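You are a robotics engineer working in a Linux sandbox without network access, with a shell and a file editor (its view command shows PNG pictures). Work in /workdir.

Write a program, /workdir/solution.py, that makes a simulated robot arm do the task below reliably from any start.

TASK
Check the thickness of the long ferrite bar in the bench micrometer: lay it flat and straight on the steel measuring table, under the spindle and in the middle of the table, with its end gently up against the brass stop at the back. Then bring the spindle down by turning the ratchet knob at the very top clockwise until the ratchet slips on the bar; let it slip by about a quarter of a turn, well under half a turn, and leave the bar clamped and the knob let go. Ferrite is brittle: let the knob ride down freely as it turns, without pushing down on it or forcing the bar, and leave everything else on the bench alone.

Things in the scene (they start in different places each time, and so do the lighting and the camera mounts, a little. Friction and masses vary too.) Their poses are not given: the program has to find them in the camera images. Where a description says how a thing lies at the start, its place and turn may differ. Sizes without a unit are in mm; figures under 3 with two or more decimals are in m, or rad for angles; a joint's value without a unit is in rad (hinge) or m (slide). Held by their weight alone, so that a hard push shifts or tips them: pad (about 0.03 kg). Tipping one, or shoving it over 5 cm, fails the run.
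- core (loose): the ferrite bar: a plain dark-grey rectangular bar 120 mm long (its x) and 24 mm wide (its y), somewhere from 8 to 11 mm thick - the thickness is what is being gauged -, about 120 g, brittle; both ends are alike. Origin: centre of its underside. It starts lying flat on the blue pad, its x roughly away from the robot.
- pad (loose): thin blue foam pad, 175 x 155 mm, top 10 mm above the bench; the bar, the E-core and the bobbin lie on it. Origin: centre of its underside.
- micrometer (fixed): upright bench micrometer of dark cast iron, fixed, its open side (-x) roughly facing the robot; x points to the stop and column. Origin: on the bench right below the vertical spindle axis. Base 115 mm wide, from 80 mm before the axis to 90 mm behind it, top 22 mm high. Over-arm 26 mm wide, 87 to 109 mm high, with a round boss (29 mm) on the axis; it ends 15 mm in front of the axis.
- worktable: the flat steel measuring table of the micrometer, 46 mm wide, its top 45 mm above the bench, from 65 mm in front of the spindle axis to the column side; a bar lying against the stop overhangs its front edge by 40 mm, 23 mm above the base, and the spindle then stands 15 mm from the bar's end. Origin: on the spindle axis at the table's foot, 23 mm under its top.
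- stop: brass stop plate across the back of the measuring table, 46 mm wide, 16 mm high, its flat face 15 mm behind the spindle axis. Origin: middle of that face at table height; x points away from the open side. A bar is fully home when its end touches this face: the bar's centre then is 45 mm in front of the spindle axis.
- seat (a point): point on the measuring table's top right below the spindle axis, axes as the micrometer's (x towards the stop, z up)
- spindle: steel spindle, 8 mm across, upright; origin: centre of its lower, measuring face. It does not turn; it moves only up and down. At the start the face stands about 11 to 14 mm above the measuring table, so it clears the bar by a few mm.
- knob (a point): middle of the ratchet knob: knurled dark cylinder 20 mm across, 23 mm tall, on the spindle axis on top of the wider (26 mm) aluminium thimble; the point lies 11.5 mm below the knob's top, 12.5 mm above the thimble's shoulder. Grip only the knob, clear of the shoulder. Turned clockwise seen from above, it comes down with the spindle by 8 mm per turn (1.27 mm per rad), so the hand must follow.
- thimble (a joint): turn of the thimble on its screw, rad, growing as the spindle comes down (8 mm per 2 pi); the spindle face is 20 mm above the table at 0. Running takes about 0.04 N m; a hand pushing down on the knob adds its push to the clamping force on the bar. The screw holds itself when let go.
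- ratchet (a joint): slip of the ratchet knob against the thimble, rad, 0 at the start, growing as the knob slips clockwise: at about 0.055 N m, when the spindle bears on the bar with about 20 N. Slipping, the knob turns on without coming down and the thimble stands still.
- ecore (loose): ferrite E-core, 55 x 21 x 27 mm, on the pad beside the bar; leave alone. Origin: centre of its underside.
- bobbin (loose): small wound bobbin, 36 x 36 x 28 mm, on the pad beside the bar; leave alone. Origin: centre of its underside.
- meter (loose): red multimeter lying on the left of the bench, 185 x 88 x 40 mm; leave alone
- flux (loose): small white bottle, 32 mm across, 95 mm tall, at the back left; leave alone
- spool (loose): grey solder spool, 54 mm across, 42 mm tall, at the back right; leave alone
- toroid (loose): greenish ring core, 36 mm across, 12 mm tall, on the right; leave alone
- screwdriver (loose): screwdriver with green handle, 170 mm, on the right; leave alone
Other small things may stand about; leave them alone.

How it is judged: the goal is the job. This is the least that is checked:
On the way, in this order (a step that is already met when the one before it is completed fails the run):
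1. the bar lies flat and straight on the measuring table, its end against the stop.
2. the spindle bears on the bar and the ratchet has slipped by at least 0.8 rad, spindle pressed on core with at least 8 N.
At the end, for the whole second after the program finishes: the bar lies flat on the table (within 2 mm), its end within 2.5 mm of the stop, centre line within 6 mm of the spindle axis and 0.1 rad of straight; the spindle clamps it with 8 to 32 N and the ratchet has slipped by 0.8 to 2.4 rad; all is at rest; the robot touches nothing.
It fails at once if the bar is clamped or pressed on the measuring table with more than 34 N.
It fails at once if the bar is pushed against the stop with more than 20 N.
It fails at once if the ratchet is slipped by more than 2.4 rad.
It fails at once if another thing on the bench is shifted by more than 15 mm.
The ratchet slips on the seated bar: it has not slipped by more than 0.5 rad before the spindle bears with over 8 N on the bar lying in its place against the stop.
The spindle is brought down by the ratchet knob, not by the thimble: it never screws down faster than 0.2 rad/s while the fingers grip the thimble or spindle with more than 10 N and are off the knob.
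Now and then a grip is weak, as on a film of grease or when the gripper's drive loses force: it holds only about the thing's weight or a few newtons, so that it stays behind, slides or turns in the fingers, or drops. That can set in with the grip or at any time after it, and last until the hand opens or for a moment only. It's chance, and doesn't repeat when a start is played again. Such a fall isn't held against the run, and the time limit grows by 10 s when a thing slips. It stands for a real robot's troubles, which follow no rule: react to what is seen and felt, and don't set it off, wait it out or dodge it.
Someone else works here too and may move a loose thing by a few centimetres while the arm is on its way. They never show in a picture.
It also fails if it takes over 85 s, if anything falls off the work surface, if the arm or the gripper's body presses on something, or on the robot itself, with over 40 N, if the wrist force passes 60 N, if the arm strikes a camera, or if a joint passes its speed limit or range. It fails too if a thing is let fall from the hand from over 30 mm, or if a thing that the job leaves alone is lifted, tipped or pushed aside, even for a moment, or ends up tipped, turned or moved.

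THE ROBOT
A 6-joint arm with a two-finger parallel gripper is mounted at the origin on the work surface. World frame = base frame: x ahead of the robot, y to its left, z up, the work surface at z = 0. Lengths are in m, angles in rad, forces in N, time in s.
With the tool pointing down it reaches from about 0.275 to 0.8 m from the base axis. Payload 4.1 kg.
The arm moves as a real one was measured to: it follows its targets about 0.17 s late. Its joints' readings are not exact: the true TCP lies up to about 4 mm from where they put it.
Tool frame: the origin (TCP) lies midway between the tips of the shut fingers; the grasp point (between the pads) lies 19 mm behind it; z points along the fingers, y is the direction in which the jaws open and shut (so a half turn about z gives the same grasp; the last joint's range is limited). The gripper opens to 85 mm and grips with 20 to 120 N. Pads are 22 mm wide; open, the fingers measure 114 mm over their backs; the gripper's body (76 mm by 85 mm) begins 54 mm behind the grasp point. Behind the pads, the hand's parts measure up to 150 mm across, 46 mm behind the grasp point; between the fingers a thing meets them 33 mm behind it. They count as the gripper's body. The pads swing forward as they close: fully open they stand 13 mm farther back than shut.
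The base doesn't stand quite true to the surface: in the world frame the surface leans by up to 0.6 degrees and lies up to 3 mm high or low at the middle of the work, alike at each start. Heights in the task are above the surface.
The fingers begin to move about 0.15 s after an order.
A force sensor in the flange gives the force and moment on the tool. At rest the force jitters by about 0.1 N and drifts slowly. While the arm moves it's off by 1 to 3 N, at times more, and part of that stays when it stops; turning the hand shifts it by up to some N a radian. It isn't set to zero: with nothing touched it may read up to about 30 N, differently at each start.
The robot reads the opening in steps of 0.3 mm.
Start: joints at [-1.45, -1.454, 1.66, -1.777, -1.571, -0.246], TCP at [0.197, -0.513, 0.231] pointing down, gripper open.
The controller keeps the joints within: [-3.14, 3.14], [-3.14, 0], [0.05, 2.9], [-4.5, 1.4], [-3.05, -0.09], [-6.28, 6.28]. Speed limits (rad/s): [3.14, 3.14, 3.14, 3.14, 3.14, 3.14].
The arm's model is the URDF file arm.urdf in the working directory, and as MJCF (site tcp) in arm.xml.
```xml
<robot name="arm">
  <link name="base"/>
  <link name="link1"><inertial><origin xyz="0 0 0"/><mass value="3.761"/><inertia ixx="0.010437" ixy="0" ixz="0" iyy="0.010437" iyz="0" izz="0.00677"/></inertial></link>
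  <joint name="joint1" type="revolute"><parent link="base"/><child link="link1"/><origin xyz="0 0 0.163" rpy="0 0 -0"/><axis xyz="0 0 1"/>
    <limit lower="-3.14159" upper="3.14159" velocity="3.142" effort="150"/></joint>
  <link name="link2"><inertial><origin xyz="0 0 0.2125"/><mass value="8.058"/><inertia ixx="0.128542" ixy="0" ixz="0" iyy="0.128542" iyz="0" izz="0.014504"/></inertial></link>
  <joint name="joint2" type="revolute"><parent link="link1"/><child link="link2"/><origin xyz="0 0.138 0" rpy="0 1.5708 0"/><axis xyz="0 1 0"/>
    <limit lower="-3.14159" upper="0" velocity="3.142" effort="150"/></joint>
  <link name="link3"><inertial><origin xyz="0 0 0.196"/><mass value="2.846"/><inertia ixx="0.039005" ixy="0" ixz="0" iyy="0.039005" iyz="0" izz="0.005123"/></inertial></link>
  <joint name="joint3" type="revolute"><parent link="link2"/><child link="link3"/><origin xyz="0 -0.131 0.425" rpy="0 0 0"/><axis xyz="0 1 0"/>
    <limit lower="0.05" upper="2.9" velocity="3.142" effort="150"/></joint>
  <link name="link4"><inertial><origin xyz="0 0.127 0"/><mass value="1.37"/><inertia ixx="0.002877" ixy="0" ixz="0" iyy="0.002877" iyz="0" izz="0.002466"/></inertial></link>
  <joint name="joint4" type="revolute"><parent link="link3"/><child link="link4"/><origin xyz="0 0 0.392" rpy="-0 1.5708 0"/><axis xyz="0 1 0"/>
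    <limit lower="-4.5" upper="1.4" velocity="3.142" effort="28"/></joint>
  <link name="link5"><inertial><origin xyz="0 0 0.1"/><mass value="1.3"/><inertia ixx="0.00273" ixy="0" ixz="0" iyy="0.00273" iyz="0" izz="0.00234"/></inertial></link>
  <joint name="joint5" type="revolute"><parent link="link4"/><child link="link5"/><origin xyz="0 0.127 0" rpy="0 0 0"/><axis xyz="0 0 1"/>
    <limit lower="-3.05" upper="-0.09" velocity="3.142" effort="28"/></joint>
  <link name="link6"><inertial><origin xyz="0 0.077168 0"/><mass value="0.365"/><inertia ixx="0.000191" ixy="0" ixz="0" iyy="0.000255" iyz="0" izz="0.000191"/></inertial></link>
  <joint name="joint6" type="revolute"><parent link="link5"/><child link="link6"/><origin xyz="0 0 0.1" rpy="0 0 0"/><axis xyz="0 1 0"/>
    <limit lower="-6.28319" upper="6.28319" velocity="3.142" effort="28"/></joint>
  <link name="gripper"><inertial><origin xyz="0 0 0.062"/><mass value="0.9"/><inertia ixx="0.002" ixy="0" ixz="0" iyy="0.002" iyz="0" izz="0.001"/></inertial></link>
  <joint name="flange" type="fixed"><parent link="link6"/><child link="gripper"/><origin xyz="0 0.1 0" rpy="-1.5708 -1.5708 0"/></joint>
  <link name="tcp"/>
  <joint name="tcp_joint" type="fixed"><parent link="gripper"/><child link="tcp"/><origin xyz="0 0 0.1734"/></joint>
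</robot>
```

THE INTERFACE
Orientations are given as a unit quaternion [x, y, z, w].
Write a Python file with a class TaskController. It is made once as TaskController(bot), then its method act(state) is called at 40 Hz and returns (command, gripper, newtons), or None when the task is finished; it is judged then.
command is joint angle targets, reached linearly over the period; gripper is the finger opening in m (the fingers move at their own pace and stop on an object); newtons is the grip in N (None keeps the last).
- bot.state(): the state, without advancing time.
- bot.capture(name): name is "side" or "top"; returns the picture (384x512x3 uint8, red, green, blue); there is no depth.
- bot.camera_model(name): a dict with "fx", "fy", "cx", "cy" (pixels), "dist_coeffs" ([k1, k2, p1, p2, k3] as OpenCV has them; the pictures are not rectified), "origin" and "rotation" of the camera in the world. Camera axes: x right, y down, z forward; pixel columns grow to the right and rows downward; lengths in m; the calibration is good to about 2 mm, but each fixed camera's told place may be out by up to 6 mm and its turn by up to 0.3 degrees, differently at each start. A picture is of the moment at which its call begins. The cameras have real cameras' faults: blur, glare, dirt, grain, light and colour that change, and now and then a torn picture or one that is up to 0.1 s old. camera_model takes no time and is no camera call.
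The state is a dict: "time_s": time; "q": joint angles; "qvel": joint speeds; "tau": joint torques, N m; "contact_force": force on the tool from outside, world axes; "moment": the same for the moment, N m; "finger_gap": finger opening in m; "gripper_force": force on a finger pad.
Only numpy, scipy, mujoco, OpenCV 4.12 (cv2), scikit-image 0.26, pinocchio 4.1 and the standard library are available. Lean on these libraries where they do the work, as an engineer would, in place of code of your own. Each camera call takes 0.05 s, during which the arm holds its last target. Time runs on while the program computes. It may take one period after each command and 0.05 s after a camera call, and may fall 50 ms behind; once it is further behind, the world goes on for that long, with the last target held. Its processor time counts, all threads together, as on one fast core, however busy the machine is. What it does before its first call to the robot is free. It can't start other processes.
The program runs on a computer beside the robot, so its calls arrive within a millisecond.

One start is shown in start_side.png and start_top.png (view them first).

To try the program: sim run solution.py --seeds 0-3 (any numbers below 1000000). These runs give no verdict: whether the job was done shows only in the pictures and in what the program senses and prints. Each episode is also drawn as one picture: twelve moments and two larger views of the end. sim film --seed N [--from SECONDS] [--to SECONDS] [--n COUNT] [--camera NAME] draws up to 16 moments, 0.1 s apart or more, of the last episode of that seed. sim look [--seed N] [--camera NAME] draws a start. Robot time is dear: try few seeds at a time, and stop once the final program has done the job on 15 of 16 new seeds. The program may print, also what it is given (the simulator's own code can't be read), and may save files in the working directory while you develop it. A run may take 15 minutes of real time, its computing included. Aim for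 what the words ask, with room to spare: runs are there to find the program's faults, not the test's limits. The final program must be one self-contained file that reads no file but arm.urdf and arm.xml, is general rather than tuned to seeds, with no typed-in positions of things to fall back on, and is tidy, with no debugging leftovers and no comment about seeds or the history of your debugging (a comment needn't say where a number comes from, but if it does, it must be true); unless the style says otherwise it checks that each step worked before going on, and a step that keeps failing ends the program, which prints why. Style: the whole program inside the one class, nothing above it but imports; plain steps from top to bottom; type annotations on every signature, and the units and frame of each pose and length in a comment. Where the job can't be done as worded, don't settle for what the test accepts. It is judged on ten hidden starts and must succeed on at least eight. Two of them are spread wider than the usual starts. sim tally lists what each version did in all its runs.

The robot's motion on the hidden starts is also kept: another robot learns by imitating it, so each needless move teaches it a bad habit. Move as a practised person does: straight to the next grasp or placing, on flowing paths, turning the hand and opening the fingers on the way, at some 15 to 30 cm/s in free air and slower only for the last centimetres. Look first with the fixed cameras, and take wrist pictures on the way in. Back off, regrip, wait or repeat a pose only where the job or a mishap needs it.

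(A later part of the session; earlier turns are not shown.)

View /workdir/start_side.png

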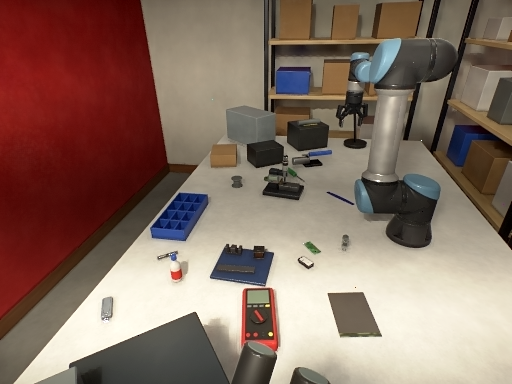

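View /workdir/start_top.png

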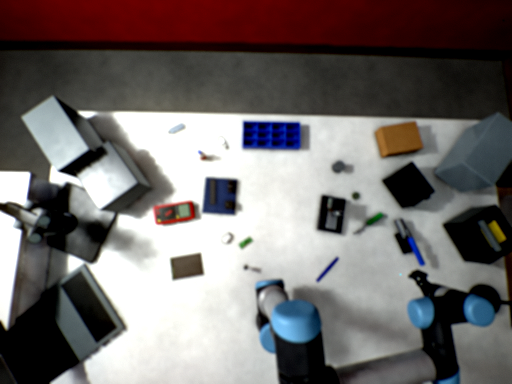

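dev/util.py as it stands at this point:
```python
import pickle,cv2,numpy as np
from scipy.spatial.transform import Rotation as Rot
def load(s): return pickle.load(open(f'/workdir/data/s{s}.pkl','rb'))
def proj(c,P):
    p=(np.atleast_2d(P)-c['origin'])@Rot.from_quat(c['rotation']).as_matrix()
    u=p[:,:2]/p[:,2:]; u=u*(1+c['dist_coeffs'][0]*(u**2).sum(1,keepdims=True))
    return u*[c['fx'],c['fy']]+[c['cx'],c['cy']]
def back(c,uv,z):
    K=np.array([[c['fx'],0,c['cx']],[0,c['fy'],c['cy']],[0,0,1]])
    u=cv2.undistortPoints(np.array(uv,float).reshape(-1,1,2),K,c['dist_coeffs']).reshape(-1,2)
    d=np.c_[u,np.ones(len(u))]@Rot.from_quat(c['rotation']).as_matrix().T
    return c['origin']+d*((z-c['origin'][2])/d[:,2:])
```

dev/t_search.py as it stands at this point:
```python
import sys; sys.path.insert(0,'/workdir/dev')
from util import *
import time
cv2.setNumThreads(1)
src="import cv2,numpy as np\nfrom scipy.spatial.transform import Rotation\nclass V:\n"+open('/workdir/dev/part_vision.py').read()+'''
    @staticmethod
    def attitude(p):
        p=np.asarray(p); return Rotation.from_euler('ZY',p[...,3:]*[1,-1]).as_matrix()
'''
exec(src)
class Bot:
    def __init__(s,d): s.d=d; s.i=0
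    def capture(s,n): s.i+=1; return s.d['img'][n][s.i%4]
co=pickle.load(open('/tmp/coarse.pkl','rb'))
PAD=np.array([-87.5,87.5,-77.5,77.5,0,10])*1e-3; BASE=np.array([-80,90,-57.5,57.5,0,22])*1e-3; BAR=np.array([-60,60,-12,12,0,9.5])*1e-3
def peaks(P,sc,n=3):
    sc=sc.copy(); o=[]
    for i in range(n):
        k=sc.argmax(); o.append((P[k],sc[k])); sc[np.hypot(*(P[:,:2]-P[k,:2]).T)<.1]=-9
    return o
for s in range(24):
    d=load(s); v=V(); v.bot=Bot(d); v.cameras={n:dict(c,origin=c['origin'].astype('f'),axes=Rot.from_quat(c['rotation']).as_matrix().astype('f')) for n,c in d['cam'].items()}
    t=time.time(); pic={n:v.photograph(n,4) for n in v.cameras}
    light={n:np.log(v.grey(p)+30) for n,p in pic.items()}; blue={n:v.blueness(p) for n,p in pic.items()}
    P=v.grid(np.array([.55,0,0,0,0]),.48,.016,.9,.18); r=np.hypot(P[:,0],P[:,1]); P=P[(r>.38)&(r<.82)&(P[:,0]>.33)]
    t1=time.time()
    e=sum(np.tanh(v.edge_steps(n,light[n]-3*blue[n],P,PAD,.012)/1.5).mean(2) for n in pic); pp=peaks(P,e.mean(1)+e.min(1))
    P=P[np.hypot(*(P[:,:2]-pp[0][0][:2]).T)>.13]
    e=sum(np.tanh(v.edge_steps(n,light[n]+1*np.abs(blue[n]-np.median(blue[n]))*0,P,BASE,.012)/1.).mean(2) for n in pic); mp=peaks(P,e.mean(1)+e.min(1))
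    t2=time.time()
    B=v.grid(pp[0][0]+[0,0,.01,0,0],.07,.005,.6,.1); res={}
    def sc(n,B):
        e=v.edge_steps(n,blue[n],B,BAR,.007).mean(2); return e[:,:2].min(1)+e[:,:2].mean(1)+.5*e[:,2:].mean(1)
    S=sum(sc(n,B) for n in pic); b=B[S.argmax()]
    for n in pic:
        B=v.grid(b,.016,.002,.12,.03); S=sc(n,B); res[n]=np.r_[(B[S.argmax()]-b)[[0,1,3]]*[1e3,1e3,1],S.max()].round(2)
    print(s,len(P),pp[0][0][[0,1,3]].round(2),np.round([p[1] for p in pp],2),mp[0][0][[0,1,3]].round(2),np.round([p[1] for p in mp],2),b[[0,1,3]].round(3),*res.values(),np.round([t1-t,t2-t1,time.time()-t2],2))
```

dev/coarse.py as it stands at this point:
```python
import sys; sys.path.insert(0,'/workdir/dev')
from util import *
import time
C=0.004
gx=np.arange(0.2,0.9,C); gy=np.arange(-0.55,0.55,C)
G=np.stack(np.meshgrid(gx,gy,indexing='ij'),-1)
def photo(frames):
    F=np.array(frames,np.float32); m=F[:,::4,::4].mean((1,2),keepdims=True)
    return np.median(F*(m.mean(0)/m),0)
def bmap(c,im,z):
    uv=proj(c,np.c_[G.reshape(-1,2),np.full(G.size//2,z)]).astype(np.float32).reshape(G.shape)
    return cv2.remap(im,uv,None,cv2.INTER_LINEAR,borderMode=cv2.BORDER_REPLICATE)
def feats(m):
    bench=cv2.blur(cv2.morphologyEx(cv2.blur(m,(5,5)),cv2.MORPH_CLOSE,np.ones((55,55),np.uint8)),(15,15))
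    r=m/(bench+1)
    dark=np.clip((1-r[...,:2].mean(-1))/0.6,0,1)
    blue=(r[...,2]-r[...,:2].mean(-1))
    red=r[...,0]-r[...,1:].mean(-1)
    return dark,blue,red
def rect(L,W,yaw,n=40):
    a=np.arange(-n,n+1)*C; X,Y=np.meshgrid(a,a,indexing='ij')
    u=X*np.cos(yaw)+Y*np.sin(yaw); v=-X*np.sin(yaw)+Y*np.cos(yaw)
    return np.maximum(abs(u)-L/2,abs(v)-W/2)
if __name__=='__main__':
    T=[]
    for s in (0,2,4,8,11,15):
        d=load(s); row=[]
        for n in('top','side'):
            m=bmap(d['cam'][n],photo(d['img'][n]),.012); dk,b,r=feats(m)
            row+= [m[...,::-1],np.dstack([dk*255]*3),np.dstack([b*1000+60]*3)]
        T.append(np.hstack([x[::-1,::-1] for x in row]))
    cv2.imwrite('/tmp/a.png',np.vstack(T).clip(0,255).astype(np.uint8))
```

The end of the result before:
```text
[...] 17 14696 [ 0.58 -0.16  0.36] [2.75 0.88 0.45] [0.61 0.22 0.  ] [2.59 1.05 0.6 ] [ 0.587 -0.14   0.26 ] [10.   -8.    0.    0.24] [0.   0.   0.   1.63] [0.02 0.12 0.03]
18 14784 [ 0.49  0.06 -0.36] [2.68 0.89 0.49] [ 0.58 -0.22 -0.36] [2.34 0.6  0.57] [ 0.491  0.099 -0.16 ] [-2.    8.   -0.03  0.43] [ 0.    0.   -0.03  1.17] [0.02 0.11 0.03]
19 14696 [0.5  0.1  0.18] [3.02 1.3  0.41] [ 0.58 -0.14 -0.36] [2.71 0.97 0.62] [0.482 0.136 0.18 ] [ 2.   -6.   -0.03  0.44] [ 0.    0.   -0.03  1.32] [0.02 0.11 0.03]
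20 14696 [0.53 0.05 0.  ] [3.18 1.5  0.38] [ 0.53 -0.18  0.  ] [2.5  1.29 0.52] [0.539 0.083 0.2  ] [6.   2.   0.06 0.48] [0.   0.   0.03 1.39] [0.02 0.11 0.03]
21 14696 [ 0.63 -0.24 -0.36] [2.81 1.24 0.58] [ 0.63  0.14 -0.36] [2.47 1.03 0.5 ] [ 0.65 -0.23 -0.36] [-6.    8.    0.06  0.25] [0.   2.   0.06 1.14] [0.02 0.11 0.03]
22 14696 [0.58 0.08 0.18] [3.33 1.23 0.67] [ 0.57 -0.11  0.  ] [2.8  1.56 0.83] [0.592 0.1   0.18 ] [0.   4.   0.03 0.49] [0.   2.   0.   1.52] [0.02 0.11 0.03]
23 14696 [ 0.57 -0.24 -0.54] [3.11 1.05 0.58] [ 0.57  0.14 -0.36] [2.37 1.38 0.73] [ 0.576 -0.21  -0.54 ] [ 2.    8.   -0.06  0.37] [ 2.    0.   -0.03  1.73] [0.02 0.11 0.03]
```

```bash
cd /workdir; cat > solution.py <<'E'
from collections import deque
from collections.abc import Callable, Generator
from typing import Any

import cv2
import mujoco
import numpy as np
from scipy.interpolate import BPoly, make_interp_spline
from scipy.spatial.transform import Rotation


class TaskController:
    """Lays the ferrite bar in the bench micrometer and clamps it with the ratchet knob.

    Units are m, rad, N and s. A pose is [x, y, z, yaw, pitch] in the world frame; pitch lifts the x axis.
    A thing's pose is that of its origin. The hand's pose is that of the TCP: at pitch 0 the fingers
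    point down, and the jaws close along the pose's y. A box is [x0, x1, y0, y1, z0, z1].
    The steps are generators, and each yield lets one control period pass.
    """

    class Mishap(Exception):
        """A step did not work; the text says why."""

    PERIOD = 0.025  # s
    TRIES = 5  # attempts at a step before the program gives up

    # Boxes (m), each in its thing's own frame, listed from back to front as the side camera sees them.
    PAD = np.array([-87.5, 87.5, -77.5, 77.5, 0, 10]) / 1000
    BAR = np.array([-60, 60, -12, 12, 0, 9.5]) / 1000
    BASE = np.array([-80, 90, -57.5, 57.5, 0, 22]) / 1000
    TABLE = np.array([-65, 21, -23, 23, 22, 45]) / 1000
    FRAME = np.array([  # the micrometer as it looks: its rounded edges make it a little smaller
        [-78, 88, -55.5, 55.5, 1.8, 20.2],  # base
        [-78, 88, 53.5, 55.5, 18.2, 20.2],  # glint on the base's edge
        [33.7, 70.8, -15.8, 15.8, 21, 108.1],  # column
        [-63.6, 21.4, -23, 23, 21, 44],  # table
        [-63.6, 21.4, 21, 23, 42, 44],  # glint on the table's edge
        [-8, 8, -8, 8, 43.9, 44],  # anvil
        [16, 23, -23, 23, 44, 60],  # stop
        [13, 33.7, -12.3, 12.3, 87.3, 108.1],  # over-arm
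        [24.3, 71.8, 15.8, 30.6, 58.6, 90.7]]) / 1000  # display
    TOWER = np.array([  # its round parts, as boxes that face the camera
        [-3.6, 3.6, -3.6, 3.6, 56, 87],  # spindle
        [-13.1, 13.1, -13.1, 13.1, 87.3, 108],  # boss
        [-12.7, 12.7, -12.7, 12.7, 108, 138.1],  # sleeve
        [-12.7, 12.7, -12.7, 12.7, 138.1, 152.3],  # thimble
        [-9, 9, -9, 9, 152.3, 178.9]]) / 1000  # knob
    HAND = np.array([  # in the frame of the hand's pose, holding the bar
        [-11, 11, -22, -12, 0, 38],  # far finger
        [-17, 17, -45, 0, 38, 75],  # far links
        [-11, 11, 12, 22, 0, 38],  # near finger
        [-17, 17, 0, 45, 38, 75]]) / 1000  # near links

    # Lengths (m) in the micrometer's frame.
    HOME_X = -0.045  # the bar's centre when its end is at the stop
    LANDING_X = -0.076  # the bar's centre as it is set down, its end short of the spindle
    LINE_UP_X = -0.135  # the bar's centre where the side camera sees it clear of the micrometer
    KNOB_GRIP_Z = 0.162  # the TCP on the knob, the fingertips clear of the thimble's shoulder
    KNOB_WIDTH = 0.020
    LEAD = 0.008 / (2 * np.pi)  # m that the knob sinks per rad

    LEAN = 0.26  # rad of hand pitch, so that it holds the bar's middle and still clears the thimble
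    OPEN = 0.044  # m between the fingers on the way to the bar or the knob
    SAFE_Z = 0.225  # m, world: the fingertips pass over the micrometer
    LEVER = 0.273  # m from the point to which the moment refers down to the TCP
    SLIP = np.pi / 2  # rad that the ratchet is to slip

    def __init__(self, bot: Any) -> None:
        cv2.setNumThreads(1)
        self.model = mujoco.MjModel.from_xml_path("arm.xml")
        self.data = mujoco.MjData(self.model)
        self.bot = bot
        self.cameras = {name: dict(bot.camera_model(name)) for name in ("side", "top")}
        for camera in self.cameras.values():
            camera["origin"] = np.float32(camera["origin"])  # m, world
            camera["axes"] = np.float32(Rotation.from_quat(camera["rotation"]).as_matrix())

        self.forces: deque[np.ndarray] = deque(maxlen=12)  # N, world axes, the latest readings
        self.moments: deque[np.ndarray] = deque(maxlen=12)  # N m, likewise
        self.sense(bot.state())
        self.joints = np.array(self.state["q"], float)  # rad, as commanded
        self.target = self.hand.copy()  # the hand's commanded pose
        self.velocity = np.zeros(5)  # its change per s
        self.path: Any = None  # the hand's commanded pose as a spline over time, or None
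        self.opening, self.grip = self.OPEN, 40.0  # m, N
        self.holding = False

        self.first_look: dict[str, np.ndarray] = {}  # each camera's picture of the start
        self.pad, self.bar, self.micrometer = np.zeros((3, 5))  # poses
        self.side_bias = np.zeros(5)  # the bar's pose as the side camera alone sees it, less its best estimate
        self.sight = np.zeros(3)  # m, world: a point on the side camera's line of sight to the seat
        self.in_hand = np.zeros(3)  # m, the held bar's origin from the TCP: along the bar, across it, up
        self.steps = self.run()

    def act(self, state: dict) -> tuple[np.ndarray, float, float] | None:
        self.sense(state)
        try:
            next(self.steps)
        except StopIteration:
            return None
        except self.Mishap as mishap:
            print(f"Giving up: {mishap}.")
            return None
        if self.path is not None:
            due = min(self.now() + self.PERIOD, self.path.t[-1])
            self.target, self.velocity = self.path(due), self.path(due, 1)
            if due == self.path.t[-1]:
                self.path, self.velocity = None, np.zeros(5)
        return self.joints_for(self.target), self.opening, self.grip

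    # ------------------------------------------------------------------ the job

    def run(self) -> Generator:
        yield from self.survey()
        for tries_left in reversed(range(self.TRIES)):
            try:
                if not self.on_table():
                    yield from self.pick_bar()
                    yield from self.lay_bar()
                else:
                    yield from self.take_bar_on_table()
                yield from self.push_bar_home()
                yield from self.grip_knob()
                self.check_bar_centred()
                break
            except self.Mishap as mishap:
                if not tries_left:
                    raise
                print(f"Trying again: {mishap}.")
                yield from self.recover()
        yield from self.clamp_bar()
        yield from self.withdraw()

    def survey(self) -> Generator:
        """Find the pad, the bar on it and the micrometer."""
        for _ in range(self.TRIES):
            self.first_look = {name: self.photograph(name, 4) for name in self.cameras}
            light = {name: np.log(self.grey(picture) + 30) for name, picture in self.first_look.items()}
            not_blue = {name: light[name] - 3 * self.blueness(picture) for name, picture in self.first_look.items()}
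            places = self.grid(np.array([0.55, 0, 0, 0, 0]), 0.48, 0.016, 0.9, 0.18)
            reach = np.hypot(places[:, 0], places[:, 1])
            places = places[(reach > 0.38) & (reach < 0.82) & (places[:, 0] > 0.33)]
            self.pad = self.find_plates(not_blue, places, self.PAD, 1)[0]
            places = places[np.linalg.norm(places[:, :2] - self.pad[:2], axis=1) > 0.13]
            if self.find_bar_on_pad(self.first_look):
                for guess in self.find_plates(light, places, self.BASE, 3):
                    if (yield from self.measure_micrometer(guess)):
                        return
            yield from self.wait(0.3)
        raise self.Mishap("the bar and the micrometer can't be found")

    def pick_bar(self) -> Generator:
        """Go to the bar, feel for what it lies on, and grip its middle."""
        self.opening = self.OPEN
        self.approach_bar()
        yield from self.until_near(self.bar, 0.11)
        if self.bar_has_moved():
            self.follow([self.grasp_pose(0.07)], 0.2)
            yield from self.arrive(0.01)
            if not self.find_bar_on_pad({"side": self.photograph("side", 5)}):
                raise self.Mishap("the bar has gone from the pad")
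            self.approach_bar()
        while self.path is not None and self.state["gripper_force"] < 0.5 and self.jolt()[2] < 4:
            yield from self.tick()
        if self.path is None:
            raise self.Mishap("the fingers felt nothing beside the bar")
        self.halt([0, 0, 0.0035])  # the pads swing forward as they close
        self.bar[2] = self.hand[2] - 0.0005
        yield from self.close_on_bar()
        self.in_hand = np.array([0.004, 0, self.bar[2] - self.target[2]])

    def approach_bar(self) -> None:
        """Start down to the bar, keeping high while the micrometer is on the way."""
        way = np.linspace(self.target[:2], self.bar[:2])
        in_the_way = np.linalg.norm(way - self.micrometer[:2], axis=1).min() < 0.17
        height = self.target[2] - self.bar[2]
        above = [self.grasp_pose(height)] * (3 if in_the_way else 1)
        self.follow(above + [self.grasp_pose(min(height, 0.08)), self.grasp_pose(-0.009)], 0.3, 0.019, 0.012)

    def close_on_bar(self) -> Generator:
        self.opening, self.grip = 0.0, 40.0
        deadline = self.now() + 1.2
        while self.state["gripper_force"] < 30 and self.now() < deadline:
            yield from self.tick()
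        if not 0.020 < self.state["finger_gap"] < 0.027:
            raise self.Mishap("the fingers did not close on the bar's width")
        if self.state["gripper_force"] < 30:
            raise self.Mishap("the grip on the bar is weak")
        self.holding = True

    def lay_bar(self) -> Generator:
        """Carry the bar round to the micrometer's open side, line it up, and set it down on the table."""
        table = self.bar[2] - self.resting(self.bar[None])[0, 2] + self.TABLE[5]  # m, world
        self.micrometer[2] = table - self.TABLE[5]
        line_up = np.clip(0.34 - np.hypot(*self.micrometer[:2]), self.LINE_UP_X, -0.1)
        lifted = self.target + [0, 0, table + 0.025 - self.bar[2], 0, 0]
        x, y, _ = self.local(self.micrometer, lifted[:3])
        in_front = self.carry_pose(line_up - 0.02, 0.025, 0.7 * y if x > line_up else 0.3 * y)
        self.follow([lifted, lifted, lifted, in_front, self.carry_pose(line_up, 0.02)], 0.25)
        yield from self.arrive(0.006)

        views = [(self.bot.state(), self.bot.capture("side")) for _ in range(3)]
        self.follow([self.carry_pose(line_up + 0.04, 0.016)], 0.05)
        yield from self.measure_held_bar(views)

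        over = self.carry_pose(self.LANDING_X, 0.014)
        self.follow([over, over, self.carry_pose(self.LANDING_X, -0.008)], 0.1, 0.015, 0.01)
        while self.path is not None and self.jolt()[2] < 2.5:
            yield from self.tick()
        if self.path is None:
            raise self.Mishap("the bar did not meet the table")
        self.halt([0, 0, 0.0005])
        felt = self.hand[2] + self.in_hand[2]
        if felt > table + 0.008:
            raise self.Mishap("the bar met something above the table")
        self.place_micrometer(felt)

    def push_bar_home(self) -> Generator:
        """Slide the bar along the table's middle until its end touches the stop, and let it go."""
        x = self.local(self.micrometer, self.target[:3])[0] + self.in_hand[0]
        start = self.carry_pose(min(x + 0.008, self.HOME_X - 0.006), 0.0005)
        self.follow([start, start, self.carry_pose(self.HOME_X + 0.008, 0.0005)], 0.025, 0.014, 0.006)
        forward = self.attitude(self.micrometer)[:, 0]
        yield from self.wait(0.3)
        while self.path is not None and self.side_jolt() @ forward > -1.5:
            yield from self.tick()
        felt_stop = self.path is not None
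        self.halt(-0.0002 * forward)
        short = self.HOME_X - self.in_hand[0] - self.local(self.micrometer, self.hand[:3])[0]  # m
        if felt_stop and short > 0.008:
            raise self.Mishap("the bar was blocked short of the stop")
        self.bar = self.at(self.micrometer, self.HOME_X, 0, self.TABLE[5])
        if not felt_stop:
            raise self.Mishap("the stop was not felt")
        self.micrometer[:3] -= short * forward
        yield from self.let_go()

    def take_bar_on_table(self) -> Generator:
        """Grip the bar again where it lies on the table, whose height has been felt."""
        self.in_hand[0] = 0.006
        grasp = self.target.copy()
        grasp[:3] = self.at(self.bar, -self.in_hand[0], 0, -self.in_hand[2])[:3]
        grasp[3:] = self.bar[3], self.LEAN
        back = self.at(grasp, 0, 0, max(self.target[2] - grasp[2], 0))
        self.follow([back, back, grasp], 0.15, 0.004, 0.02)
        yield from self.arrive(0.0007)
        yield from self.close_on_bar()

    def grip_knob(self) -> Generator:
        """Slip the open fingers round the knob from the front, and close them while the hand gives way."""
        knob = self.at(self.micrometer, 0, 0, self.KNOB_GRIP_Z)
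        raised = self.at(knob, -0.075, 0, 0.005) + [0, 0, 0, 0, self.LEAN]
        self.follow([raised, raised, self.at(knob, -0.03, 0, 0.005), knob], 0.18)
        yield from self.arrive(0.001)
        yield from self.close_on_knob()

    def close_on_knob(self) -> Generator:
        yield from self.wait(0.1)
        self.rest_force, self.rest_moment = np.mean(list(self.forces)[-4:], 0), np.mean(list(self.moments)[-4:], 0)
        self.rest_yaw = self.hand[3]
        self.grip = 20.0
        self.opening = self.KNOB_WIDTH + 0.012
        deadline = self.now() + 3
        while self.now() < deadline:
            yield from self.tick()
            self.opening = max(self.opening - 0.016 * self.PERIOD, 0.0)
            side, up = self.side_force(), self.forces[-1][2] - self.rest_force[2]
            self.target[:3] += self.PERIOD * np.r_[0.0009 * side[:2], 0.0003 * up]
            if self.state["gripper_force"] > 15 and np.linalg.norm(side) < 1 and abs(up) < 1.5:
                break
        self.opening = 0.0
        if abs(self.state["finger_gap"] - self.KNOB_WIDTH) > 0.003:
            raise self.Mishap("the fingers did not close on the knob")

    def check_bar_centred(self) -> None:
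        """The gripped knob tells where the spindle axis truly is; the bar must lie under it."""
        aside = self.local(self.micrometer, self.hand[:3])[1]  # m
        self.micrometer = self.at(self.micrometer, 0, aside, 0)
        if abs(self.local(self.bar, self.micrometer[:3])[1]) > 0.004:
            raise self.Mishap("the bar lies off the spindle axis")

    def clamp_bar(self) -> Generator:
        """Screw the spindle down on the bar and let the ratchet slip, gripping anew if the fingers slide."""
        yield

    def withdraw(self) -> Generator:
        """Let the knob go and lift the hand clear of it."""
        yield from self.let_go()
        self.follow([self.target + [0, 0, 0.045, 0, 0]], 0.15)
        yield from self.arrive(0.002)

    def let_go(self) -> Generator:
        self.holding, self.opening = False, self.OPEN
        deadline = self.now() + 1.5
        while self.state["finger_gap"] < 0.036:
            if self.now() > deadline:
                raise self.Mishap("the fingers do not open")
            yield from self.tick()

    def recover(self) -> Generator:
        raise self.Mishap("no recovery")
        yield

    def on_table(self) -> bool:
        """Whether the bar is taken to lie on the measuring table."""
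        return bool(self.bar[2] > self.micrometer[2] + self.TABLE[5] - 0.002)

    def grasp_pose(self, height: float) -> np.ndarray:
        """The hand's pose over the bar, the TCP `height` (m) above the bar's underside."""
        return np.r_[self.at(self.bar, -0.004, 0, 0)[:2], self.bar[2] + height, self.bar[3], self.LEAN]

    def carry_pose(self, x: float, height: float, y: float = 0.0) -> np.ndarray:
        """The hand's pose that puts the held bar at x, y (m, micrometer's frame), `height` (m) over the table."""
        pose = self.at(self.micrometer, *(np.array([x, y, self.TABLE[5] + height]) - self.in_hand))
        return pose + [0, 0, 0, 0, self.LEAN]

    # ------------------------------------------------------------------ finding things

    def find_plates(self, features: dict[str, np.ndarray], places: np.ndarray, box: np.ndarray,
                    count: int) -> list[np.ndarray]:
        """The likeliest poses of a flat box that is lower in a feature than the bench round it."""
        def scores(poses: np.ndarray, span: float) -> np.ndarray:
            sides = sum(np.tanh(self.edge_steps(name, feature, poses, box, span)).mean(2)
                        for name, feature in features.items())
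            return sides.mean(1) + sides.min(1)

        score, found = scores(places, 0.012), []
        for _ in range(count):
            best = places[score.argmax()]
            score[np.linalg.norm(places[:, :2] - best[:2], axis=1) < 0.1] = -np.inf
            near = self.grid(best, 0.016, 0.004, 0.15, 0.05)
            found.append(near[scores(near, 0.008).argmax()])
        return found

    def bar_scores(self, name: str, feature: np.ndarray, poses: np.ndarray) -> np.ndarray:
        """How well each pose outlines a bar that is lower in a feature than what lies round it."""
        sides = self.edge_steps(name, feature, poses, self.BAR, 0.007).mean(2)
        return sides[:, :2].min(1) + sides[:, :2].mean(1) + 0.7 * sides[:, 2:].mean(1)

    def find_bar_on_pad(self, pictures: dict[str, np.ndarray]) -> bool:
        """Look for the bar as a gap in the pad's blue."""
        blue = {name: self.blueness(picture) for name, picture in pictures.items()}
        poses = self.grid(np.r_[self.pad[:2], self.PAD[5], 0, 0], 0.085, 0.005, 1.5, 0.1)
        score = sum(self.bar_scores(name, feature, poses) for name, feature in blue.items())
        if score.max() < 0.07:
            return False
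        near = self.grid(poses[score.argmax()], 0.02, 0.002, 0.12, 0.03)
        seen, weights = {}, []
        for name, feature in blue.items():
            score = self.bar_scores(name, feature, near)
            seen[name] = near[score.argmax()]
            calibration = np.array([0.004, 0.008 if name == "side" else 0.004])  # m, along world x and y
            weights.append(1 / (calibration ** 2 + (0.001 / max(score.max(), 0.01)) ** 2))
        if len(seen) == 1:
            self.bar = seen["side"] - self.side_bias
        else:
            self.bar = np.average(list(seen.values()), 0, np.array(weights)[:, [0, 1, 0, 0, 0]])
            self.side_bias = seen["side"] - self.bar
        return True

    def bar_has_moved(self) -> bool:
        """Glance at the bar with the side camera: does another pose now fit clearly better?"""
        blue = self.blueness(self.photograph("side", 1))
        expected = self.bar + self.side_bias
        here = self.bar_scores("side", blue, self.grid(expected, 0.005, 0.0025, 0.06, 0.06)).max()
        around = self.bar_scores("side", blue, self.grid(expected, 0.06, 0.006, 0.4, 0.1)).max()
        return bool(here < 0.85 * around)

    def measure_micrometer(self, guess: np.ndarray) -> Generator:
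        """Fit the micrometer's shape to the side picture; returns whether it fits."""
        eye = self.cameras["side"]["origin"]

        def outline(x_y_yaw: np.ndarray) -> np.ndarray:
            x, y, yaw = x_y_yaw
            facing = np.arctan2(eye[1] - y, eye[0] - x)
            return np.vstack([self.faces(self.FRAME, np.array([x, y, 0, yaw, 0]), eye),
                              self.faces(self.TOWER, np.array([x, y, 0, facing, 0]), eye)])

        picture = self.grey(self.first_look["side"])
        (x, y, yaw), explained = yield from self.fit(picture, np.ones_like(picture), outline, guess[[0, 1, 3]],
                                                     np.array([0.02, 0.02, 0.25]), 9, slice(None))
        self.micrometer = np.array([x, y, 0, yaw, 0])
        self.sight = np.array([x, y, self.TABLE[5]])
        return explained > 0.8

    def measure_held_bar(self, views: list[tuple[dict, np.ndarray]]) -> Generator:
        """Fit fingers and bar to side pictures: how the bar sits in the hand, and how the camera is out.

        The camera's error shifts the hand and the micrometer beside it alike, so it drops out.
        """
        camera = self.cameras["side"]
        backdrop = self.grey(self.first_look["side"])
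        spread = np.array([0.006, 0.006, 0.015, 0.001, 0.001, 0.1])
        results = []
        for state, picture in views:
            hand = self.pose_at(state["q"])

            def outline(unknown: np.ndarray) -> np.ndarray:
                right, down, slide, sag, thicker, pitch = unknown
                seen = hand + np.r_[camera["axes"][:, :2] @ [right, down], 0, 0]
                bar = self.at(seen * [1, 1, 1, 1, 0], *(self.in_hand + [slide, 0, -sag])) + [0, 0, 0, 0, pitch]
                bar = self.faces(self.BAR[None] + [0, 0, 0, 0, 0, thicker], bar, camera["origin"])
                fingers = self.faces(self.HAND, seen, camera["origin"])
                return np.vstack([fingers[:2], bar, fingers[2:]])

            unknown, explained = yield from self.fit(self.grey(np.float32(picture)), backdrop, outline,
                                                     np.zeros(6), spread, 8, slice(2, 4))
            if explained > 0.8:
                results.append(unknown)
        if not results:
            raise self.Mishap("the bar is not seen straight in the hand")
        right, down, slide, sag, _, pitch = np.median(results, 0)
        if not -0.011 < slide < 0.025 or abs(pitch) > 0.08:
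            raise self.Mishap("the bar sits badly in the hand")
        self.in_hand += [slide, 0, -sag]
        self.shift = camera["axes"][:, :2] @ [right, down]
        self.place_micrometer(self.micrometer[2] + self.TABLE[5])

    def place_micrometer(self, table: float) -> None:
        """Put the seat where the side camera's line of sight to it meets the table's height (m, world)."""
        ray = self.sight - self.cameras["side"]["origin"]
        point = self.sight - self.shift
        self.micrometer[:3] = point + ray * (table - point[2]) / ray[2] - [0, 0, self.TABLE[5]]

    def resting(self, poses: np.ndarray) -> np.ndarray:
        """The bar's poses with the height and pitch at which it would rest on bench, pad or micrometer."""
        along = np.linspace(self.BAR[0], self.BAR[1], 12)
        line = poses[:, None, :3] + along[:, None] * self.attitude(poses * [1, 1, 1, 1, 0])[:, None, :, 0]
        ground = np.zeros(line.shape[:2])
        for pose, box in ((self.pad, self.PAD), (self.micrometer, self.BASE), (self.micrometer, self.TABLE)):
            xy = self.local(pose, line)[..., :2]
            ground[((xy > box[[0, 2]]) & (xy < box[[1, 3]])).all(-1)] = box[5]
        slope = (ground[:, None, 6:] - ground[:, :6, None]) / (along[6:] - along[:6, None])
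        height = (ground[:, :6, None] - slope * along[:6, None]).reshape(len(poses), -1)
        rows, highest = np.arange(len(poses)), height.argmax(1)
        pitch = np.arctan(slope.reshape(len(poses), -1)[rows, highest])
        return np.c_[poses[:, :2], height[rows, highest], poses[:, 3], pitch]

#VISION
    def faces(self, boxes: np.ndarray, pose: np.ndarray, eye: np.ndarray) -> np.ndarray:
        """Corner pixels of the three faces that each box of a thing turns to the side camera."""
        limits = boxes.reshape(-1, 3, 2)
        near = (self.local(pose, eye) > limits.mean(2)).astype(int)
        ends = np.empty((len(boxes), 3, 4, 3), int)
        for axis in range(3):
            ends[:, axis] = np.roll([[0, 0, 0], [0, 1, 0], [0, 1, 1], [0, 0, 1]], axis, 1)
            ends[:, axis, :, axis] = near[:, axis, None]
        corners = limits[np.arange(len(boxes))[:, None, None, None], np.arange(3), ends]
        return self.project("side", corners @ self.attitude(pose).T + pose[:3])

    @staticmethod
    def paint(faces: np.ndarray, pixels: np.ndarray, blur: float) -> np.ndarray:
        """Share of each pixel (columns u, v, 1) that each face covers; the last row is the background's."""
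        edges = np.roll(faces, -1, 2) - faces
        normals = edges[..., ::-1] * [-1, 1] / (np.linalg.norm(edges, axis=-1, keepdims=True) + 1e-9)
        inward = np.sign((normals[:, :, 0] * (faces[:, :, 2] - faces[:, :, 0])).sum(-1))
        normals *= inward[..., None, None] * 0.85 / blur
        lines = np.concatenate([normals, -(normals * faces).sum(-1, keepdims=True)], -1)
        inside = np.tanh(np.float32(lines.reshape(-1, 3)) @ pixels).reshape(*faces.shape[:3], -1)
        cover = np.maximum(inside[:, :, 0] + inside[:, :, 2], 0) * np.maximum(inside[:, :, 1] + inside[:, :, 3], 0) / 4
        total = cover.sum(1)
        cover /= np.maximum(total, 1)[:, None]
        uncovered = np.cumprod(np.maximum(1 - total, 0)[::-1], 0)[::-1]
        cover[:-1] *= uncovered[1:, None]
        return np.vstack([cover.reshape(-1, pixels.shape[1]), uncovered[:1]])

    def fit(self, picture: np.ndarray, backdrop: np.ndarray, outline: Callable, guess: np.ndarray,
            spread: np.ndarray, rounds: int, watched: slice) -> Generator:
        """Match painted boxes to a grey picture by robust Gauss-Newton, one round per control period.

        Each face gets the grey that suits it best, and the background is the backdrop under a smoothly
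        varying light. Only pixels near the `watched` boxes count. Returns the outline's parameters,
        held to `guess` within about `spread`, and the share of the picture's variance they explain.
        """
        value, spread = np.r_[guess, 1.2], np.r_[spread, 0.5]  # the last parameter is the blur, in pixels
        guess = np.r_[guess, 0.7]
        for step in range(rounds):
            faces = outline(value[:-1])
            if step % 3 == 0:
                mask = np.zeros(picture.shape, np.uint8)
                for face in faces[watched].reshape(-1, 4, 2):
                    cv2.fillConvexPoly(mask, np.int32(face.round()), 1)
                v, u = np.nonzero(cv2.dilate(mask, cv2.getStructuringElement(cv2.MORPH_ELLIPSE, (9, 9))))
                pixels, seen, weight = np.float32([u, v, np.ones_like(u)]), picture[v, u], np.ones(len(u))
                across, down = (np.maximum(1 - np.abs(w - np.arange(w.min(), w.max() + 16, 16)[:, None]) / 16, 0)
                                for w in (u, v))
                light = np.vstack([np.ones(len(u)), 0.3 * (across[:, None] * down).reshape(-1, len(u))])
                light *= backdrop[v, u] / backdrop[v, u].mean()
            cover = self.paint(faces, pixels, value[-1])
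            basis = np.vstack([cover[:-1], light * cover[-1]])
            for _ in range(2):
                weighted = basis * weight
                solver = np.linalg.solve(weighted @ basis.T + 0.01 * np.eye(len(basis)), weighted)
                greys = solver @ seen
                error = seen - greys @ basis
                noise = np.median(error ** 2) + 1
                weight = 1 / (1 + error ** 2 / (12 * noise))
            count = len(cover) - 1
            slopes = []
            for nudge in np.diag(spread / 50):
                change = self.paint(outline((value + nudge)[:-1]), pixels, (value + nudge)[-1]) - cover
                slopes.append(50 * (greys[:count] @ change[:-1] + greys[count:] @ light * change[-1]))
            slopes = np.array(slopes)
            slopes -= slopes @ solver.T @ basis
            weighted = slopes * weight / (8 * noise)
            move = np.linalg.solve(weighted @ slopes.T + np.eye(len(value)), weighted @ error + (guess - value) / spread)
            value = value + 1.3 * spread * move / max(1, 2 * np.abs(move).max())
            value[-1] = np.clip(value[-1], 0.4, 2)
            yield from self.tick()
        return value[:-1], 1 - np.mean(error ** 2) / seen.var()

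    # ------------------------------------------------------------------ feeling

    def sense(self, state: dict) -> None:
        self.state = state
        self.hand = self.pose_at(state["q"])  # the hand's measured pose
        self.forces.append(np.array(state["contact_force"]))
        self.moments.append(np.array(state["moment"]))

    def jolt(self) -> np.ndarray:
        """Sudden change of the force on the hand (N, world axes), free of the sensor's drift."""
        return self.forces[-1] - np.median(list(self.forces)[:7], 0)

    def side_jolt(self) -> np.ndarray:
        """Sudden change of the level force on the fingertips (N, world axes), from the quieter moment."""
        return np.cross([0, 0, 1 / self.LEVER], self.moments[-1] - np.median(list(self.moments)[:7], 0))

    def side_force(self) -> np.ndarray:
        """Level force of the knob on the fingertips (N, world axes); the sensor's zero turns with the hand."""
        zero = Rotation.from_euler("z", self.hand[3] - self.rest_yaw).apply(self.rest_moment)
        return np.cross([0, 0, 1 / self.LEVER], self.moments[-1] - zero)

    # ------------------------------------------------------------------ moving

    def now(self) -> float:
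        return self.bot.state()["time_s"]

    def tick(self) -> Generator:
        """Let one period pass, minding the held bar."""
        yield
        if self.holding and self.state["finger_gap"] < 0.018:
            self.holding = False
            raise self.Mishap("the bar slipped out of the fingers")

    def wait(self, seconds: float) -> Generator:
        end = self.now() + seconds
        while self.now() < end:
            yield from self.tick()

    def until_near(self, pose: np.ndarray, distance: float) -> Generator:
        """Go on until the TCP is within `distance` (m) of a pose, or the path ends."""
        while self.path is not None and np.linalg.norm(self.hand[:3] - pose[:3]) > distance:
            yield from self.tick()

    def arrive(self, distance: float) -> Generator:
        """Go on until the path has ended and the TCP is within `distance` (m) of its end."""
        while self.path is not None:
            if self.now() > self.path.t[0] + 0.3 and np.linalg.norm(self.jolt()) > 12:
                self.halt([0, 0, 0])
                raise self.Mishap("the hand bumped into something")
            yield from self.tick()
        deadline = self.now() + 1.5
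        while np.linalg.norm(self.hand[:3] - self.target[:3]) > distance:
            if self.now() > deadline:
                raise self.Mishap("the hand can't reach its place")
            yield from self.tick()

    def follow(self, poses: list[np.ndarray], speed: float, last: float = 0.0, creep: float = 0.0) -> None:
        """Start along the Bezier curve with these control poses, flowing on from the present motion.

        The hand goes at up to `speed` (m/s), and over the `last` stretch (m) at `creep` (m/s).
        """
        metric = np.array([1, 1, 1, 0.15, 0.15])  # a rad counts as 0.15 m
        points = np.array([self.target] + [self.target + 0.08 * self.velocity] * bool(self.velocity.any()) + poses)
        curve = BPoly(points[:, None], [0, 1])(np.sin(np.linspace(0, np.pi / 2, 300)))
        lengths = np.linalg.norm(np.diff(curve, axis=0) * metric, axis=1) + 1e-9
        gone = np.cumsum(lengths) - lengths / 2
        speeding_up = np.sqrt(np.sum((self.velocity * metric) ** 2) + 2 * 0.7 * gone)
        slowing_down = np.sqrt(creep ** 2 + 2 * 0.45 * np.maximum(lengths.sum() - last - gone, 0))
        speeds = np.minimum(np.maximum(speed, np.linalg.norm(self.velocity * metric) - 5 * gone),
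                            np.minimum(speeding_up, slowing_down))
        self.path = make_interp_spline(self.now() + np.r_[0, np.cumsum(lengths / speeds)], curve, k=1)

    def halt(self, offset: Any) -> None:
        """Leave the path and hold the hand at an offset (m, world) from where it is."""
        self.path, self.velocity = None, np.zeros(5)
        self.target = self.hand + np.r_[offset, 0, 0]

    @staticmethod
    def attitude(poses: np.ndarray) -> np.ndarray:
        """Rotation matrices of poses."""
        return Rotation.from_euler("ZY", poses[..., 3:] * [1, -1]).as_matrix()

    def at(self, pose: np.ndarray, x: float, y: float, z: float) -> np.ndarray:
        """A pose shifted by x, y, z (m) along its own axes."""
        return pose + np.r_[self.attitude(pose) @ [x, y, z], 0, 0]

    def local(self, pose: np.ndarray, points: np.ndarray) -> np.ndarray:
        """World points (m) in the frame of a pose."""
        return (points - pose[:3]) @ self.attitude(pose)

    def tool_frame(self, joints: np.ndarray) -> tuple[np.ndarray, np.ndarray]:
        """The TCP (m, world) and the axes of the hand's pose, whose z points away from the fingertips."""
        self.data.qpos[:] = joints
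        mujoco.mj_kinematics(self.model, self.data)
        site = self.data.site("tcp")
        return site.xpos.copy(), site.xmat.reshape(3, 3) * [1, -1, -1]

    def pose_at(self, joints: np.ndarray) -> np.ndarray:
        """The hand's pose at these joint angles; its yaw counts whole turns."""
        position, axes = self.tool_frame(joints)
        yaw = np.unwrap([joints[0] - joints[5], np.arctan2(axes[1, 0], axes[0, 0])])[1]
        return np.r_[position, yaw, np.arcsin(axes[2, 0])]

    def joints_for(self, pose: np.ndarray) -> np.ndarray:
        """Joint angles for a pose of the hand, by Newton steps from the last command."""
        jacobian, wanted = np.zeros((6, 6)), self.attitude(pose)
        for _ in range(3):
            position, axes = self.tool_frame(self.joints)
            mujoco.mj_comPos(self.model, self.data)
            mujoco.mj_jacSite(self.model, self.data, jacobian[:3], jacobian[3:], self.model.site("tcp").id)
            error = np.r_[pose[:3] - position, Rotation.from_matrix(wanted @ axes.T).as_rotvec()]
            self.joints = self.joints + np.linalg.solve(jacobian.T @ jacobian + 1e-5 * np.eye(6), jacobian.T @ error)
        return self.joints.copy()
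E
python - <<'E'
s=open('solution.py').read().replace('#VISION\n',open('dev/part_vision.py').read()+'\n'); open('solution.py','w').write(s)
E
cat > dev/fake.py <<'E'
import sys; sys.path.insert(0,'/workdir'); sys.path.insert(0,'/workdir/dev')
from util import *
import time
from solution import TaskController as TC
class Bot:
    def __init__(s,d): s.d=d; s.i=0; s.t=0
    def capture(s,n): s.i+=1; return s.d['img'][n][s.i%len(s.d['img'][n])]
    def camera_model(s,n): return s.d['cam'][n]
    def state(s): return dict(s.d['st'],time_s=s.t)
def drive(g):
    T=[]
    while True:
        t=time.process_time()
        try: next(g)
        except StopIteration as e: return e.value,T
        T.append(time.process_time()-t)
if __name__=='__main__':
  for s in map(int,sys.argv[1:]) if len(sys.argv)>1 else range(24):
    c=TC(Bot(load(s))); f=c.fit; E=[]
    def fit(*a):
        r=yield from f(*a); E.append(round(float(r[1]),2)); return r
    c.fit=fit
    _,T=drive(c.survey())
    t=time.process_time(); mv=[c.bar_has_moved() for i in range(4)]
    print(s,c.micrometer[[0,1,3]].round(4),E,c.bar[[0,1,3]].round(3),(c.side_bias[[0,1,3]]*[1e3,1e3,1]).round(2),np.round([T[0],T[-1]],3),mv,round((time.process_time()-t)/4,3))
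E
OMP_NUM_THREADS=1 python dev/fake.py
```

```text
0 [ 0.54    0.249  -0.2733] [0.96] [ 0.503 -0.037  0.383] [-3.39  6.46  0.02] [0.286 0.016] [False, False, False, False] 0.006
1 [ 0.6134 -0.097   0.2905] [0.9] [ 0.66   0.147 -0.1  ] [ 2.09 -6.37  0.  ] [0.245 0.007] [False, False, False, False] 0.006
2 [ 0.6398  0.154  -0.2385] [0.98] [ 0.541 -0.212 -1.074] [-2.92  2.27 -0.03] [0.25  0.012] [False, False, False, False] 0.007
3 [ 0.4725 -0.1296  0.0648] [0.95] [ 0.661  0.143 -0.57 ] [0. 0. 0.] [0.247 0.009] [False, False, False, False] 0.007
4 [ 0.6299  0.2513 -0.2377] [0.9] [ 0.634 -0.251 -0.229] [ 2.54 14.82  0.02] [0.26  0.015] [False, False, False, False] 0.007
5 [ 0.6348 -0.1978 -0.1132] [0.92] [ 0.521  0.317 -0.3  ] [ 0.  0. -0.] [0.258 0.008] [False, False, False, False] 0.007
6 [ 0.4816  0.2039 -0.0812] [0.92] [ 0.551 -0.066 -0.282] [-2.33  4.87 -0.02] [0.217 0.014] [False, False, False, False] 0.007
7 [ 0.5413 -0.1152 -0.1529] [0.93] [0.598 0.222 0.744] [2.17 4.83 0.02] [0.212 0.009] [False, False, False, False] 0.008
8 [0.5892 0.2071 0.1858] [0.96] [ 0.594 -0.195 -0.43 ] [-0.01  0.13  0.  ] [0.234 0.013] [False, False, False, False] 0.007
9 [ 0.6622 -0.0734  0.1879] [0.89] [ 0.655  0.117 -0.087] [-5.64 14.44  0.02] [0.239 0.01 ] [False, False, False, False] 0.007
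10 [ 0.5575  0.222  -0.2053] [0.94] [ 0.557 -0.114 -0.13 ] [ 1.22 11.46  0.  ] [0.252 0.014] [False, False, False, False] 0.007
11 [ 0.6667  0.1866 -0.2717] [0.94] [ 0.494 -0.004  0.085] [7.02 0.   0.02] [0.266 0.014] [False, False, False, False] 0.007
12 [ 0.5285 -0.247  -0.1606] [0.87] [0.6   0.239 0.07 ] [ 2.14 -3.2   0.  ] [0.268 0.009] [False, False, False, False] 0.007
13 [ 0.5901 -0.215  -0.1231] [0.9] [ 0.611  0.165 -0.216] [-2.15 -3.17  0.02] [0.277 0.008] [False, False, False, False] 0.007
14 [ 0.6663 -0.0903  0.2251] [0.93] [ 0.52   0.125 -0.186] [ 3.24 -4.81  0.02] [0.258 0.01 ] [False, False, False, False] 0.008
15 [ 0.566   0.2779 -0.2595] [0.95] [ 0.651 -0.167  0.184] [-5.08  5.36  0.08] [0.299 0.017] [False, False, False, False] 0.007
16 [ 0.6568 -0.1979 -0.0723] [0.93] [0.576 0.08  0.526] [ 5.69 -1.61  0.03] [0.283 0.009] [False, False, False, False] 0.008
17 [ 0.616   0.2228 -0.0686] [0.97] [ 0.591 -0.141  0.261] [ 5.15 -6.61  0.04] [0.267 0.015] [False, False, False, False] 0.007
18 [ 0.5783 -0.2056 -0.233 ] [0.92] [ 0.49   0.101 -0.187] [-1.11  4.83  0.02] [0.262 0.007] [False, False, False, False] 0.007
19 [ 0.5804 -0.1484 -0.2546] [0.93] [0.483 0.134 0.147] [ 1.11 -4.83 -0.02] [0.265 0.009] [False, False, False, False] 0.007
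20 [ 0.5434 -0.179   0.014 ] [0.91] [0.54  0.082 0.244] [3.26 1.61 0.02] [0.259 0.008] [False, False, False, False] 0.007
21 [ 0.6279  0.139  -0.2338] [0.96] [ 0.648 -0.228 -0.311] [-5.19  6.6  -0.02] [0.263 0.011] [False, False, False, False] 0.007
22 [ 0.5607 -0.106   0.1059] [0.83] [0.593 0.102 0.184] [0.   1.61 0.02] [0.25  0.008] [False, False, False, False] 0.007
23 [ 0.567   0.1538 -0.2136] [0.97] [ 0.578 -0.209 -0.583] [-1.16  8.12 -0.02] [0.255 0.013] [False, False, False, False] 0.007
```

```bash
cd /workdir; python - <<'E'
s=open('solution.py').read()
s=s.replace('''gripping anew if the fingers slide."""
        yield
''','''gripping anew if the fingers slide."""
        turns, lifts, rate = [], [], 0.0
        while True:
            rate = min(rate + 3 * self.PERIOD, 0.8)
            yield from self.turn_knob(rate, -self.LEAD * rate)
            turns.append(self.rest_yaw - self.hand[3])
            lifts.append(self.forces[-1][2])
            if len(lifts) > 25 and np.mean(lifts[-2:]) - np.mean(lifts[-22:-12]) > 3:
                break
            if turns[-1] > 3.8:
                raise self.Mishap("the spindle did not come to bear")
        bearing = turns[-1] - 0.2
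        self.target[2] = self.hand[2] + 0.0002
        while self.rest_yaw - self.target[3] < bearing + self.SLIP:
            yield from self.turn_knob(rate, 0)
        for _ in range(12):
            yield from self.turn_knob(0, 0)

    def turn_knob(self, rate: float, rise: float) -> Generator:
        """Turn clockwise at `rate` (rad/s) and rise at `rise` (m/s) for one period, giving way sideways."""
        self.target += self.PERIOD * np.r_[0.0009 * self.side_force()[:2], rise, -rate, 0]
        yield from self.tick()
''')
open('solution.py','w').write(s)
E
cat > dev/harness.py <<'E'
import pickle as _pk, inspect as _in
class _Spy:
    def __init__(s,bot,log): s.b=bot; s.log=log
    def state(s): return s.b.state()
    def camera_model(s,n): return s.b.camera_model(n)
    def capture(s,n):
        st=s.b.state(); im=s.b.capture(n); s.log.append((n,st,im)); return im
_TC=TaskController
class TaskController(_TC):
    def __init__(self,bot):
        self._pics=[]; self._log=[]; self._ev=[]; self._raw=bot; self._last=''
        super().__init__(_Spy(bot,self._pics))
        self._tag='%08d'%int(abs(bot.camera_model('top')['origin'][0])*1e8); print('TAG',self._tag)
    def _stack(self):
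        g=self.steps; n=[]
        while g is not None and hasattr(g,'gi_code'): n.append(g.gi_code.co_name); g=g.gi_yieldfrom
        return [k for k in n if k not in('run','tick','wait','arrive','until_near','fit','turn_knob')]
    def _hook(self,r): return r
    def act(self,s):
        r=super().act(s); k=self._stack(); tag=k[-1] if k else 'end'
        if r is not None: r=self._hook(r)
        if tag!=self._last:
            self._ev.append((tag,s['time_s'],{a:np.array(getattr(self,a,0)).copy() for a in('bar','pad','micrometer','in_hand','shift','sight','hand','side_bias')})); self._last=tag
        self._log.append(dict(s,tag=tag,x=self.target.copy(),p=self.hand.copy(),cg=self.opening))
        if r is None or len(self._log)%400==0:
            _pk.dump(dict(log=self._log,ev=self._ev,pics=self._pics,cam={n:self._raw.camera_model(n) for n in('side','top')}),open(f'/workdir/data/r{self._tag}.pkl','wb'))
        return r
E
cat > dev/run.sh <<'E'
#!/bin/bash
# usage: run.sh seeds [extra.py]
cd /workdir; cat solution.py dev/harness.py $2 > dev/trial.py
sim run dev/trial.py --seeds $1 > /tmp/o.txt; cat /tmp/o.txt | grep -v -e TAG -e 'printed:'
python - <<'P'
import re,os
for blk in re.split(r'\n(?=seed \d+:)',open('/tmp/o.txt').read()):
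    m=re.search(r'seed (\d+):.*?TAG (\d+)',blk,re.S)
    if m and os.path.exists(f'data/r{m[2]}.pkl'): os.rename(f'data/r{m[2]}.pkl',f'data/run{m[1]}.pkl')
P
E
chmod +x dev/run.sh; dev/run.sh 0-1
```

```text
seed 0: ran (21.88 s, 0.26 s of it while the program computed)
  peaks (forces smoothed over 0.04 s; joint_speed as a share of its limit): {'wrist_N': 9.66, 'joint_speed': 0.39}
    Giving up: the spindle did not come to bear.
seed 1: ran (24.69 s, 0.24 s of it while the program computed)
  peaks (forces smoothed over 0.04 s; joint_speed as a share of its limit): {'wrist_N': 14.5, 'joint_speed': 0.28}
seed 0 drawn, picture: /workdir/pics/film_29_0.png
seed 1 drawn, picture: /workdir/pics/film_29_1.png
2 run
```

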